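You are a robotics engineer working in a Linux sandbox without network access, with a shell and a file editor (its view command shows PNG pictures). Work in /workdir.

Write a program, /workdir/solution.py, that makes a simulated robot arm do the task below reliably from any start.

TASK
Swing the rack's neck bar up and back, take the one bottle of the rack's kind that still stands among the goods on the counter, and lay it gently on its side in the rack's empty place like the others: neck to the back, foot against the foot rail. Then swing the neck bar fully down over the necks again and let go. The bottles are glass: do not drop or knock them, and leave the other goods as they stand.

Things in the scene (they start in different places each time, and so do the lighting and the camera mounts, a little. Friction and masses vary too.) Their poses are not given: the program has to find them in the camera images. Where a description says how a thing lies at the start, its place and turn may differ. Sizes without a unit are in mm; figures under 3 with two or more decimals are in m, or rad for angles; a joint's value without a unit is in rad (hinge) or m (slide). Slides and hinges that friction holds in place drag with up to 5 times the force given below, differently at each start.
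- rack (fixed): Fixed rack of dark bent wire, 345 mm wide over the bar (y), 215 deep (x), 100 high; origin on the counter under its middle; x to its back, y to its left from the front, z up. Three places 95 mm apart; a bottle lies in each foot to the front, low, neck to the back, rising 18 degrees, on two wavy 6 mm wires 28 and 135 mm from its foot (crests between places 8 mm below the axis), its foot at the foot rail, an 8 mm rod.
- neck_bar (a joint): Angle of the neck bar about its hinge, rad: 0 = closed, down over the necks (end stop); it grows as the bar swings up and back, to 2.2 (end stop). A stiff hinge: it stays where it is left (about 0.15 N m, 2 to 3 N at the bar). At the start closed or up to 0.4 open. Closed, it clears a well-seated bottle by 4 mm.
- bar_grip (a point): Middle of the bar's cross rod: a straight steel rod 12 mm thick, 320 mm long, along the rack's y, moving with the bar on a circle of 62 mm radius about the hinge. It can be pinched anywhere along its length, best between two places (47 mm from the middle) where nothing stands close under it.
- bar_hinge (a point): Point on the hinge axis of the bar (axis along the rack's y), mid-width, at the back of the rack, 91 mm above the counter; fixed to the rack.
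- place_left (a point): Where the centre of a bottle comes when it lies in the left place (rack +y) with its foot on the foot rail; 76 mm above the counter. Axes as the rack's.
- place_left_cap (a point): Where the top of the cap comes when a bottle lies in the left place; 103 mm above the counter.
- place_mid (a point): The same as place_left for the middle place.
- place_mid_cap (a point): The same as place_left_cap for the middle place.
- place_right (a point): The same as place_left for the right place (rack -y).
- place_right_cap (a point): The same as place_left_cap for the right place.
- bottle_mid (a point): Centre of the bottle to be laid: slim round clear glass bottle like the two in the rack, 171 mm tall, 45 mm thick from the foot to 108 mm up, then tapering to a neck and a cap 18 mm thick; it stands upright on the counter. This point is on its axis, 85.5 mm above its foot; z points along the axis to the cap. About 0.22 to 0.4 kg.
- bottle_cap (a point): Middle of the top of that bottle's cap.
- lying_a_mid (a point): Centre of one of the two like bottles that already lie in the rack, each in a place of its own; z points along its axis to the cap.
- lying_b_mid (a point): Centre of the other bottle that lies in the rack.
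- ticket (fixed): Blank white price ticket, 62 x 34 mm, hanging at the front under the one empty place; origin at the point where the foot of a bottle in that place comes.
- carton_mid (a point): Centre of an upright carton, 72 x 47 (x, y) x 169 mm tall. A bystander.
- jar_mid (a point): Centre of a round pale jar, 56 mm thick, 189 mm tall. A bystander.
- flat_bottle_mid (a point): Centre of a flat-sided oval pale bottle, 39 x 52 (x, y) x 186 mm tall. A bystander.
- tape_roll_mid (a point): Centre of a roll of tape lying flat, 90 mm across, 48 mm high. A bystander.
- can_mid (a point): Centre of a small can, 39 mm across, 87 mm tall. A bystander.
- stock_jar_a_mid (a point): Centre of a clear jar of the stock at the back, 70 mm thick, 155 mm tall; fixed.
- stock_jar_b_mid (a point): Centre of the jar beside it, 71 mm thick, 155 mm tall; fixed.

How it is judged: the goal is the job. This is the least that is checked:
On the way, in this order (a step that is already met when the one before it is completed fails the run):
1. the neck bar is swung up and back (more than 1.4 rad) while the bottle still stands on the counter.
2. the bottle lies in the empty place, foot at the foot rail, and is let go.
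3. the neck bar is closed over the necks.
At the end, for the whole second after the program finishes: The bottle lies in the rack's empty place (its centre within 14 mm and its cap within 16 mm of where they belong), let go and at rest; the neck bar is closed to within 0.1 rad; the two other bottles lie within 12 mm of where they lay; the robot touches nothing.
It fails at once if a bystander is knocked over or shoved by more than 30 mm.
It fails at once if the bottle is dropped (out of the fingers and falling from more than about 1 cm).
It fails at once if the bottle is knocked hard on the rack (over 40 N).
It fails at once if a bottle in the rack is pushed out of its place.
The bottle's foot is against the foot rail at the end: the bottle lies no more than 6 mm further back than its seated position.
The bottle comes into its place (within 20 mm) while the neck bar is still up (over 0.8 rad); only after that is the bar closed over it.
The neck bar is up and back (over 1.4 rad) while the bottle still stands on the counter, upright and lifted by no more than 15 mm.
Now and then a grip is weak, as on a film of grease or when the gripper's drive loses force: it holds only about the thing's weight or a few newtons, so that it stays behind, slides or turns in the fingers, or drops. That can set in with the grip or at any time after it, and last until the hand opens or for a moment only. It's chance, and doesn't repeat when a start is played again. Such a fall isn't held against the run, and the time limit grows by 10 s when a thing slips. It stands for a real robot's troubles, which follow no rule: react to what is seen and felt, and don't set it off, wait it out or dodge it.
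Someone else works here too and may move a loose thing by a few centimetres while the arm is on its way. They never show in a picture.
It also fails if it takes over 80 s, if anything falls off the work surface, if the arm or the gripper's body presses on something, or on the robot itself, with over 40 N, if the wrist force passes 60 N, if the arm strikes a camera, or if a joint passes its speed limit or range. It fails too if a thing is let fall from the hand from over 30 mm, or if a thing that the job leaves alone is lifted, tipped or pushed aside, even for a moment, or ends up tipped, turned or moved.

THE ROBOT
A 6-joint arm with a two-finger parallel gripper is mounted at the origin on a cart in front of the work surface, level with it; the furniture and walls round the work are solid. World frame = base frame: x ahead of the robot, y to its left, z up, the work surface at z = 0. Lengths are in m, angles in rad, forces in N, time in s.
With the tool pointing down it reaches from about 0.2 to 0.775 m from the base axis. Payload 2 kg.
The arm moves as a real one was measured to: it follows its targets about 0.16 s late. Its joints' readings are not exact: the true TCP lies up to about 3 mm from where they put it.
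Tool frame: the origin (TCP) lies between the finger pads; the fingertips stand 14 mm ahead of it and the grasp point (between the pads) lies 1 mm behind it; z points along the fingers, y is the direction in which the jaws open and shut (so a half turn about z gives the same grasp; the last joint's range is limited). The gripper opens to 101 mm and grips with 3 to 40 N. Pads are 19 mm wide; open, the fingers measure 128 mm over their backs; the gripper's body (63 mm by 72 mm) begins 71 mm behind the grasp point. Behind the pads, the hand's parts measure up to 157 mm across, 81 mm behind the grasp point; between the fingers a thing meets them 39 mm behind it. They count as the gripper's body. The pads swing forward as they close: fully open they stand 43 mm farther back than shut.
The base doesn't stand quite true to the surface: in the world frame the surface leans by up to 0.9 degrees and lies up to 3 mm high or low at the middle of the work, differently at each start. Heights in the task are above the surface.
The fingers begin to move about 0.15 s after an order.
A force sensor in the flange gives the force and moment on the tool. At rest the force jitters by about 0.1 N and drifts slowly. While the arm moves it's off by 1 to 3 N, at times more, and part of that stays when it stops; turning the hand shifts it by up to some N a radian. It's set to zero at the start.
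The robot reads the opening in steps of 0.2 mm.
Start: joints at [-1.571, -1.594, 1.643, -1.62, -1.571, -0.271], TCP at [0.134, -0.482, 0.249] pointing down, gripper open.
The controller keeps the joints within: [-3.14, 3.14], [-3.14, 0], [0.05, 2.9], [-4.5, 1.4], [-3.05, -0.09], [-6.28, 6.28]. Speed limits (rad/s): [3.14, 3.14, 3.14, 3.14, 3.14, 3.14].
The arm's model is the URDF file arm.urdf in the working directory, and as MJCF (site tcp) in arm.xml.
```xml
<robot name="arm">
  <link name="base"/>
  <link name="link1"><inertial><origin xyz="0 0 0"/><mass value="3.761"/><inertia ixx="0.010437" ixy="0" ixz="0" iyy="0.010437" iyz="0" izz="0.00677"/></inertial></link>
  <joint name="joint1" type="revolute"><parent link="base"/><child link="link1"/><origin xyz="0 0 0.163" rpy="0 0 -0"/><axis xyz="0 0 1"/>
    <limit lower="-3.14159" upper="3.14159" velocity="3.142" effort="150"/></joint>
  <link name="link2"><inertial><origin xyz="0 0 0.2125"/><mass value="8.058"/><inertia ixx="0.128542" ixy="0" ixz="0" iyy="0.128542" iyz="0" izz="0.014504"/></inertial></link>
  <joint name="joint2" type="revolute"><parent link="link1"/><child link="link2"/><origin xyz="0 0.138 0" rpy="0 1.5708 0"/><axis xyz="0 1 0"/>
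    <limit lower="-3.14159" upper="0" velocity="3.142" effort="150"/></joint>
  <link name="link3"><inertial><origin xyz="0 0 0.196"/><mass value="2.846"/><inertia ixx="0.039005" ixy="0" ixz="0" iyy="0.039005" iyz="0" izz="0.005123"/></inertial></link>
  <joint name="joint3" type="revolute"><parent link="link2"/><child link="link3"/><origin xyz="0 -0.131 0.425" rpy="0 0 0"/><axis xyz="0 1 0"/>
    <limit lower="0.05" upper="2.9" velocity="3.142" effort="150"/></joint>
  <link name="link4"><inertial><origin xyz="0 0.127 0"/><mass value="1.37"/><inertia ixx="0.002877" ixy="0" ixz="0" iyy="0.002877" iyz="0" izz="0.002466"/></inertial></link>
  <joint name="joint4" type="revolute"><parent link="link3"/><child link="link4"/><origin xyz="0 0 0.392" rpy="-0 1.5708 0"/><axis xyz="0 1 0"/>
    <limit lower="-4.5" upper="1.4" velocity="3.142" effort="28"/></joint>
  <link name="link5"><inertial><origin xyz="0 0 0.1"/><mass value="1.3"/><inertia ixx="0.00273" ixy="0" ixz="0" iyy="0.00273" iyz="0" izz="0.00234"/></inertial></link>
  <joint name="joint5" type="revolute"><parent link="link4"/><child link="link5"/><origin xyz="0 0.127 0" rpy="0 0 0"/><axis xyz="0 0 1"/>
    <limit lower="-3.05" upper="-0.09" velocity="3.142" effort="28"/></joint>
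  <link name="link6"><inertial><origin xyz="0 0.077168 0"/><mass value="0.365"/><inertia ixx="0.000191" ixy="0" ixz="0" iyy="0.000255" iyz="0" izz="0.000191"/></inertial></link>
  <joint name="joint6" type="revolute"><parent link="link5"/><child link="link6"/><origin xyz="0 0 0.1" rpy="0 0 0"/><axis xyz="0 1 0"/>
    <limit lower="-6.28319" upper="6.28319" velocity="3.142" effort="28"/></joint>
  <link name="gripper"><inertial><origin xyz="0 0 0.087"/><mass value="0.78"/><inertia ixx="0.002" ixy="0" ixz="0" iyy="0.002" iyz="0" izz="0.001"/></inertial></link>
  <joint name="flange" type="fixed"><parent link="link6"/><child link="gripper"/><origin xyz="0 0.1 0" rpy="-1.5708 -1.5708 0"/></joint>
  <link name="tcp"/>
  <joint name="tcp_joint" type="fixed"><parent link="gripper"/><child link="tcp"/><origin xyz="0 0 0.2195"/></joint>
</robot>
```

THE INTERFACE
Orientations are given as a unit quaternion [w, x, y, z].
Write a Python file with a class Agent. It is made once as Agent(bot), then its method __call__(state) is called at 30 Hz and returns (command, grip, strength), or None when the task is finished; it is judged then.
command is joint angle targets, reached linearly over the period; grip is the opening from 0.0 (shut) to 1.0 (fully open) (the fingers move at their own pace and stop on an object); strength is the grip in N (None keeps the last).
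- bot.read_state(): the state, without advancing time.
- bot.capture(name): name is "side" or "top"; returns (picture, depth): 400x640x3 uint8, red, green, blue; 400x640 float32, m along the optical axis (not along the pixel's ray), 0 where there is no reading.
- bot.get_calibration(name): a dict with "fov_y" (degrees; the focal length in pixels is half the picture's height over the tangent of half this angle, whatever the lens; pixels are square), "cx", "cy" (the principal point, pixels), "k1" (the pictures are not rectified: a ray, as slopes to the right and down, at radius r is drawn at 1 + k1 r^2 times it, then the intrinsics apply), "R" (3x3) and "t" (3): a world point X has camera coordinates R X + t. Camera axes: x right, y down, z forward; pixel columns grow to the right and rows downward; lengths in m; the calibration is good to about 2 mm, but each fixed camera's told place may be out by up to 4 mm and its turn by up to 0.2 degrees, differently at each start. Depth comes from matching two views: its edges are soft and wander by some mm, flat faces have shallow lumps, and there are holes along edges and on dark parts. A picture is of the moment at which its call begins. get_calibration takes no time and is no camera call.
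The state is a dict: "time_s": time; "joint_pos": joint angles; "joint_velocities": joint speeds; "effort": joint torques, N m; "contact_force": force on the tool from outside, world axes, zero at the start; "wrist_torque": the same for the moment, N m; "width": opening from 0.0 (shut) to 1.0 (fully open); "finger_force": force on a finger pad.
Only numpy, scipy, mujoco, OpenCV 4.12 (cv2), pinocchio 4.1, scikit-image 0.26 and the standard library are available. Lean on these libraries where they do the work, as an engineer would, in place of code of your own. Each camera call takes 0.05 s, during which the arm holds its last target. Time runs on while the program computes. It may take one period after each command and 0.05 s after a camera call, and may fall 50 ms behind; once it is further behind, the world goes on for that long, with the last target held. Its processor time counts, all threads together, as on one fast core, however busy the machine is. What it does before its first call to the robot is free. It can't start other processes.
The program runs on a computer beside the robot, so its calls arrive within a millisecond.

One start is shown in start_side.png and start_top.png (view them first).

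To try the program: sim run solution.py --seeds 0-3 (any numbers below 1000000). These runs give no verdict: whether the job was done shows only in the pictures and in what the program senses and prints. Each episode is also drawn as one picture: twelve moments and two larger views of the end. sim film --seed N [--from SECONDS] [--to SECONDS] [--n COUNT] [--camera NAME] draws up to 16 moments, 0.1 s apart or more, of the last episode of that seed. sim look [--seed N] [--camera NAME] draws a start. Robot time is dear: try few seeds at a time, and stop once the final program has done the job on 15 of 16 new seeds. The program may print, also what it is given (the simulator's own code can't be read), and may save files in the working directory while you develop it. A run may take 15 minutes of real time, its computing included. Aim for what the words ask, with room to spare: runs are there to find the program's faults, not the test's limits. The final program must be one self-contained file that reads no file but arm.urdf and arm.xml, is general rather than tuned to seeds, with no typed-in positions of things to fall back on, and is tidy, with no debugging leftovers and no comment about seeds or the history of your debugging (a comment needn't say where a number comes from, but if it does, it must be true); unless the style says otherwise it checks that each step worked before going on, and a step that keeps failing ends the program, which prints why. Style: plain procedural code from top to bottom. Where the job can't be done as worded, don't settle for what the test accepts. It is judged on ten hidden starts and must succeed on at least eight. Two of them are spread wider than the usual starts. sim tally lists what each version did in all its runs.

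```bash
cd /workdir; ls -la; cat arm.xml; sim --help; nproc
```

View /workdir/start_side.png

View /workdir/start_top.png

```text
total 764
drwxr-xr-x  3 agent agent   4096 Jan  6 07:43 .
drwxr-xr-x 23 root  root    4096 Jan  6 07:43 ..
-rw-r--r--  1 agent agent   2854 Jan  1  1970 arm.urdf
-rw-r--r--  1 agent agent   1909 Jan  1  1970 arm.xml
drwxr-xr-x  2 agent agent   4096 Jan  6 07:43 pics
-rw-r--r--  1 agent agent 420664 Jan  1  1970 start_side.png
-rw-r--r--  1 agent agent 337088 Jan  1  1970 start_top.png
<mujoco model="arm">
  <compiler angle="radian" eulerseq="XYZ"/>
  <worldbody>
    <body name="link1" pos="0 0 0.163" euler="0 0 -0">
      <joint name="joint1" axis="0 0 1" range="-3.14159 3.14159" armature="2.91"/>
      <inertial pos="0 0 0" mass="3.761" fullinertia="0.010437 0.010437 0.00677 0 0 0"/>
      <body name="link2" pos="0 0.138 0" euler="0 1.5708 0">
        <joint name="joint2" axis="0 1 0" range="-3.14159 0" armature="2.91"/>
        <inertial pos="0 0 0.2125" mass="8.058" fullinertia="0.128542 0.128542 0.014504 0 0 0"/>
        <body name="link3" pos="0 -0.131 0.425" euler="0 0 0">
          <joint name="joint3" axis="0 1 0" range="0.05 2.9" armature="2.58"/>
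          <inertial pos="0 0 0.196" mass="2.846" fullinertia="0.039005 0.039005 0.005123 0 0 0"/>
          <body name="link4" pos="0 0 0.392" euler="-0 1.5708 0">
            <joint name="joint4" axis="0 1 0" range="-4.5 1.4" armature="0.302"/>
            <inertial pos="0 0.127 0" mass="1.37" fullinertia="0.002877 0.002877 0.002466 0 0 0"/>
            <body name="link5" pos="0 0.127 0" euler="0 0 0">
              <joint name="joint5" axis="0 0 1" range="-3.05 -0.09" armature="0.297"/>
              <inertial pos="0 0 0.1" mass="1.3" fullinertia="0.00273 0.00273 0.00234 0 0 0"/>
              <body name="link6" pos="0 0 0.1" euler="0 0 0">
                <joint name="joint6" axis="0 1 0" range="-6.28319 6.28319" armature="0.292"/>
                <inertial pos="0 0.077168 0" mass="0.365" fullinertia="0.000191 0.000255 0.000191 0 0 0"/>
                <body name="gripper" pos="0 0.1 0" euler="-1.5708 -1.5708 0">
                  <inertial pos="0 0 0.087" mass="0.78" diaginertia="0.002 0.002 0.001"/>
                  <site name="tcp" pos="0 0 0.2195"/>
                </body>
              </body>
            </body>
          </body>
        </body>
      </body>
    </body>
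  </worldbody>
</mujoco>usage: sim [-h] {run,look,film,tally} ...

positional arguments:
  {run,look,film,tally}

options:
  -h, --help            show this help message and exit
4
```

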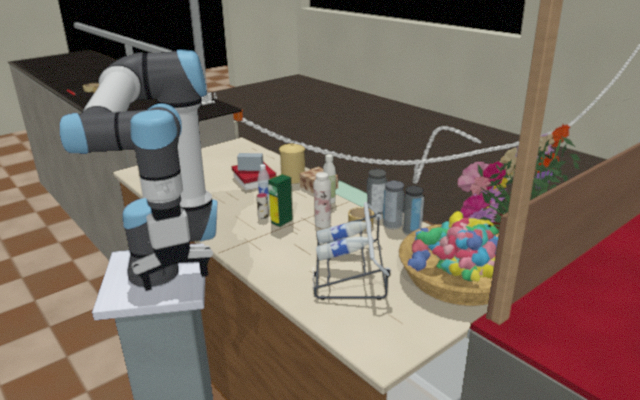

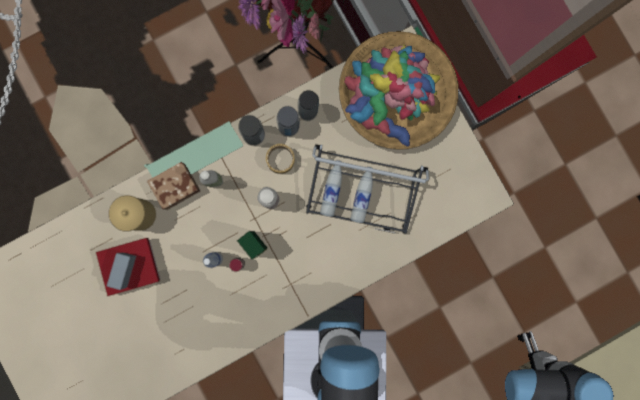

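```bash
cd /workdir; sim run --help; sim look --help; sim film --help; mkdir -p data; cat > grab.py <<'E'
import numpy as np, pickle, time, os
class Agent:
    def __init__(s, bot):
        s.bot=bot
    def __call__(s, st):
        d={'state':st}
        for n in ('top','side'):
            d[n]=[s.bot.capture(n) for _ in range(4)]
            d[n+'_cal']=s.bot.get_calibration(n)
        k=len(os.listdir('/workdir/data'))
        f='/workdir/data/g%d_%d.pkl'%(time.time()*1000,os.getpid())
        pickle.dump(d,open(f,'wb'))
        print(f, st, d['top_cal'], d['side_cal'])
        return None
E
time sim run grab.py --seeds 0-7; ls data pics
```

```text
usage: sim run [-h] [--seeds SEEDS] [--film] program

positional arguments:
  program

options:
  -h, --help     show this help message and exit
  --seeds SEEDS
  --film
usage: sim look [-h] [--seed SEED] [--camera CAMERA]

options:
  -h, --help       show this help message and exit
  --seed SEED
  --camera CAMERA
usage: sim film [-h] [--seed SEED] [--from START] [--to STOP] [--n N]
                [--camera CAMERA]

options:
  -h, --help       show this help message and exit
  --seed SEED
  --from START
  --to STOP
  --n N
  --camera CAMERA
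seed 0: ran (1.7 s)
  peaks (forces smoothed over 0.04 s; joint_speed as a share of its limit): {'wrist_N': 0.02, 'joint_speed': 0.0}
  printed:
    /workdir/data/g1799221493102_902.pkl {'time_s': 0.0, 'joint_pos': array([-1.571316, -1.593912,  1.643436, -1.6203  , -1.5708  , -0.271344]), 'joint_velocities': array([ 4.51738867e-04, -5.69577408e-04, -1.64586872e-03, -6.67940912e-04,
           -1.22973807e-03,  7.54747987e-05]), 'effort': array([-1.16778717e-01, -2.12268095e+01, -2.25425872e+01, -2.42251388e+00,
            7.79985366e-03,  1.68838961e-03]), 'contact_force': array([0., 0., 0.]), 'wrist_torque': array([-5.20219994e-05, -7.31966152e-04,  4.42773938e-04]), 'finger_force': 0.0, 'width': 1.000327380952381} {'fov_y': 40.4445683327577, 'cx': 309.78292046825453, 'cy': 200.11175037885684, 'k1': -0.00761237113516937, 'R': array([[ 0.00411113, -0.9999675 , -0.00693522],
           [-0.99868782, -0.00375165, -0.05107416],
           [ 0.05104648,  0.00713609, -0.99867078]]), 't': array([0.11291415, 0.54502382, 1.66471911])} {'fov_y': 40.55363643333712, 'cx': 315.2442618953807, 'cy': 203.3283076082164, 'k1': -0.03457781746382704, 'R': array([[ 0.98248413, -0.18508779, -0.02162052],
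           [-0.0993363 , -0.42203563, -0.90112054],
           [ 0.15766178,  0.88748433, -0.43302924]]), 't': array([-0.49377591,  0.20422976,  1.59683479])}
seed 1: ran (1.7 s)
  peaks (forces smoothed over 0.04 s; joint_speed as a share of its limit): {'wrist_N': 0.03, 'joint_speed': 0.0}
  printed:
    /workdir/data/g1799221493325_904.pkl {'time_s': 0.0, 'joint_pos': array([-1.571292, -1.593888,  1.6434  , -1.620312, -1.570788, -0.271296]), 'joint_velocities': array([ 0.0001228 ,  0.00048431, -0.00039938, -0.00081327,  0.00218365,
            0.00075086]), 'effort': array([ 2.93672081e-01, -2.16156488e+01, -2.25146004e+01, -2.40614463e+00,
            3.32913525e-02,  4.03468702e-03]), 'contact_force': array([0., 0., 0.]), 'wrist_torque': array([0.0084839 , 0.00565561, 0.00319683]), 'finger_force': 0.0, 'width': 1.000327380952381} {'fov_y': 40.4445683327577, 'cx': 309.78292046825453, 'cy': 200.11175037885684, 'k1': -0.00761237113516937, 'R': array([[-0.01930972, -0.999791  ,  0.00671434],
           [-0.99965034,  0.0191848 , -0.01819704],
           [ 0.01806442, -0.00706337, -0.99981188]]), 't': array([0.1050907 , 0.5100724 , 1.67777214])} {'fov_y': 40.55363643333712, 'cx': 315.2442618953807, 'cy': 203.3283076082164, 'k1': -0.03457781746382704, 'R': array([[ 0.98491543, -0.17167426, -0.02166891],
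           [-0.09890366, -0.45576847, -0.88458644],
           [ 0.14198472,  0.87338597, -0.46587262]]), 't': array([-0.50025487,  0.18352742,  1.61087767])}
seed 2: ran (1.7 s)
  peaks (forces smoothed over 0.04 s; joint_speed as a share of its limit): {'wrist_N': 0.05, 'joint_speed': 0.0}
  printed:
    /workdir/data/g1799221493157_905.pkl {'time_s': 0.0, 'joint_pos': array([-1.571268, -1.593888,  1.643412, -1.6203  , -1.570812, -0.271272]), 'joint_velocities': array([-0.000409  , -0.00054581,  0.00053319,  0.00038878,  0.00076663,
           -0.00106921]), 'effort': array([-2.13773870e-01, -2.11483949e+01, -2.25480347e+01, -2.42607708e+00,
            3.05782847e-03, -3.14617047e-03]), 'contact_force': array([0., 0., 0.]), 'wrist_torque': array([-0.00013024,  0.00123253,  0.00092944]), 'finger_force': 0.0, 'width': 1.000327380952381} {'fov_y': 40.4445683327577, 'cx': 309.78292046825453, 'cy': 200.11175037885684, 'k1': -0.00761237113516937, 'R': array([[-0.02910029, -0.99947678, -0.0141189 ],
           [-0.99825046,  0.02978611, -0.05107639],
           [ 0.05147021,  0.01260786, -0.99859494]]), 't': array([0.11830723, 0.52488192, 1.68505323])} {'fov_y': 40.55363643333712, 'cx': 315.2442618953807, 'cy': 203.3283076082164, 'k1': -0.03457781746382704, 'R': array([[ 0.9841463 , -0.17665896, -0.0157378 ],
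           [-0.08954732, -0.4183359 , -0.90386744],
           [ 0.15309259,  0.89094708, -0.42752306]]), 't': array([-0.50684683,  0.2193788 ,  1.60235168])}
seed 3: ran (1.7 s)
  peaks (forces smoothed over 0.04 s; joint_speed as a share of its limit): {'wrist_N': 0.03, 'joint_speed': 0.0}
  printed:
    /workdir/data/g1799221493103_910.pkl {'time_s': 0.0, 'joint_pos': array([-1.571292, -1.593888,  1.6434  , -1.6203  , -1.570764, -0.271296]), 'joint_velocities': array([-6.56477760e-04,  7.21316225e-04,  2.50673369e-04,  1.30791130e-03,
            6.50252875e-05, -7.58841165e-04]), 'effort': array([-3.84674653e-01, -2.14083614e+01, -2.25307032e+01, -2.41051138e+00,
           -1.59426050e-02, -6.73411137e-04]), 'contact_force': array([0., 0., 0.]), 'wrist_torque': array([-0.00667891,  0.0010461 ,  0.0050915 ]), 'finger_force': 0.0, 'width': 1.000327380952381} {'fov_y': 40.4445683327577, 'cx': 309.78292046825453, 'cy': 200.11175037885684, 'k1': -0.00761237113516937, 'R': array([[-0.01251994, -0.99989314, -0.00754735],
           [-0.99857009,  0.01289497, -0.05187964],
           [ 0.05197142,  0.00688702, -0.99862482]]), 't': array([0.10956218, 0.52187   , 1.67822874])} {'fov_y': 40.55363643333712, 'cx': 315.2442618953807, 'cy': 203.3283076082164, 'k1': -0.03457781746382704, 'R': array([[ 0.98473489, -0.16955754,  0.03933741],
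           [-0.04059209, -0.44347152, -0.8953688 ],
           [ 0.16926155,  0.88010411, -0.44358458]]), 't': array([-0.51207801,  0.16256222,  1.60049333])}
seed 4: ran (1.7 s)
  peaks (forces smoothed over 0.04 s; joint_speed as a share of its limit): {'wrist_N': 0.02, 'joint_speed': 0.0}
  printed:
    /workdir/data/g1799221506247_949.pkl {'time_s': 0.0, 'joint_pos': array([-1.571292, -1.593888,  1.643412, -1.620288, -1.570788, -0.271296]), 'joint_velocities': array([ 7.50130302e-05,  4.51705008e-04,  1.22338125e-04, -1.16328372e-03,
            1.28768764e-05, -2.34299005e-05]), 'effort': array([ 2.43093983e-01, -2.16995164e+01, -2.25138998e+01, -2.40210964e+00,
            1.88963225e-02, -2.36456263e-03]), 'contact_force': array([0., 0., 0.]), 'wrist_torque': array([ 0.00118479, -0.00221594,  0.01036953]), 'finger_force': 0.0, 'width': 1.000327380952381} {'fov_y': 40.4445683327577, 'cx': 309.78292046825453, 'cy': 200.11175037885684, 'k1': -0.00761237113516937, 'R': array([[-0.03157721, -0.99946416,  0.00861791],
           [-0.9985339 ,  0.0311662 , -0.04425747],
           [ 0.04396517, -0.01000281, -0.99898299]]), 't': array([0.10918252, 0.54784389, 1.66479458])} {'fov_y': 40.55363643333712, 'cx': 315.2442618953807, 'cy': 203.3283076082164, 'k1': -0.03457781746382704, 'R': array([[ 0.98503141, -0.17194034,  0.01223244],
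           [-0.06708909, -0.44778081, -0.8916229 ],
           [ 0.1587834 ,  0.8774559 , -0.45261349]]), 't': array([-0.51679229,  0.19778143,  1.60150279])}
seed 5: ran (1.7 s)
  peaks (forces smoothed over 0.04 s; joint_speed as a share of its limit): {'wrist_N': 0.05, 'joint_speed': 0.0}
  printed:
    /workdir/data/g1799221506005_952.pkl {'time_s': 0.0, 'joint_pos': array([-1.571292, -1.593912,  1.6434  , -1.620324, -1.570788, -0.27132 ]), 'joint_velocities': array([ 6.51686437e-04,  1.56568164e-03, -2.86495319e-04, -1.57799307e-03,
            1.43766380e-03,  1.30017476e-05]), 'effort': array([-1.90772686e-01, -2.10551929e+01, -2.25597675e+01, -2.42674108e+00,
            3.16060614e-03,  2.02983571e-03]), 'contact_force': array([0., 0., 0.]), 'wrist_torque': array([-0.00997954, -0.00350991, -0.00085139]), 'finger_force': 0.0, 'width': 1.000327380952381} {'fov_y': 40.4445683327577, 'cx': 309.78292046825453, 'cy': 200.11175037885684, 'k1': -0.00761237113516937, 'R': array([[-0.0185416 , -0.99977006, -0.01077173],
           [-0.99817477,  0.01912918, -0.0572817 ],
           [ 0.05747458,  0.00968998, -0.99829994]]), 't': array([0.10923999, 0.53238036, 1.68261948])} {'fov_y': 40.55363643333712, 'cx': 315.2442618953807, 'cy': 203.3283076082164, 'k1': -0.03457781746382704, 'R': array([[ 0.98665328, -0.16146607, -0.02107177],
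           [-0.08804695, -0.42015253, -0.90317196],
           [ 0.13697827,  0.89297288, -0.42876147]]), 't': array([-0.49238614,  0.20220254,  1.60876557])}
seed 6: ran (1.7 s)
  peaks (forces smoothed over 0.04 s; joint_speed as a share of its limit): {'wrist_N': 0.02, 'joint_speed': 0.0}
  printed:
    /workdir/data/g1799221506794_955.pkl {'time_s': 0.0, 'joint_pos': array([-1.571316, -1.593912,  1.6434  , -1.620312, -1.570824, -0.271284]), 'joint_velocities': array([-0.0007962 ,  0.00095446,  0.00022696, -0.00098561, -0.00042481,
            0.00060441]), 'effort': array([ 1.97460611e-01, -2.14799117e+01, -2.25270275e+01, -2.40683688e+00,
            3.01150581e-02,  1.91157554e-03]), 'contact_force': array([0., 0., 0.]), 'wrist_torque': array([ 0.00123434, -0.00667847,  0.00460505]), 'finger_force': 0.0, 'width': 1.000327380952381} {'fov_y': 40.4445683327577, 'cx': 309.78292046825453, 'cy': 200.11175037885684, 'k1': -0.00761237113516937, 'R': array([[ 0.02306277, -0.99971503, -0.00616231],
           [-0.99907622, -0.02282359, -0.03641151],
           [ 0.03626049,  0.00699637, -0.99931788]]), 't': array([0.08096202, 0.52709735, 1.69644965])} {'fov_y': 40.55363643333712, 'cx': 315.2442618953807, 'cy': 203.3283076082164, 'k1': -0.03457781746382704, 'R': array([[ 0.98498353, -0.1725294 , -0.00640752],
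           [-0.08278336, -0.43939709, -0.8944703 ],
           [ 0.15150698,  0.88156894, -0.44708146]]), 't': array([-0.50269068,  0.20007614,  1.61706887])}
seed 7: ran (1.7 s)
  peaks (forces smoothed over 0.04 s; joint_speed as a share of its limit): {'wrist_N': 0.02, 'joint_speed': 0.0}
  printed:
    /workdir/data/g1799221506986_958.pkl {'time_s': 0.0, 'joint_pos': array([-1.571316, -1.593888,  1.6434  , -1.620336, -1.570788, -0.27132 ]), 'joint_velocities': array([-0.00035973,  0.0001396 ,  0.00026837,  0.00056447,  0.00138529,
           -0.00086023]), 'effort': array([-3.37162234e-01, -2.10734832e+01, -2.25559081e+01, -2.41935258e+00,
           -7.73479845e-03, -6.05715782e-03]), 'contact_force': array([0., 0., 0.]), 'wrist_torque': array([ 0.00787007, -0.00274317, -0.00726647]), 'finger_force': 0.0, 'width': 1.000327380952381} {'fov_y': 40.4445683327577, 'cx': 309.78292046825453, 'cy': 200.11175037885684, 'k1': -0.00761237113516937, 'R': array([[-0.01677322, -0.99981078,  0.00985239],
           [-0.99897967,  0.0163444 , -0.04210088],
           [ 0.04193189, -0.01054851, -0.99906479]]), 't': array([0.08620658, 0.51950054, 1.66314788])} {'fov_y': 40.55363643333712, 'cx': 315.2442618953807, 'cy': 203.3283076082164, 'k1': -0.03457781746382704, 'R': array([[ 0.98640259, -0.16253267,  0.02435273],
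           [-0.04637397, -0.41741909, -0.90753003],
           [ 0.15766858,  0.89406064, -0.41928056]]), 't': array([-0.50192065,  0.17817606,  1.6089227 ])}
8 run
data:
g1799221493102_902.pkl
g1799221493103_910.pkl
g1799221493157_905.pkl
g1799221493325_904.pkl
g1799221506005_952.pkl
g1799221506247_949.pkl
g1799221506794_955.pkl
g1799221506986_958.pkl

pics:

real	0m27.607s
user	0m0.023s
sys	0m0.008s
```

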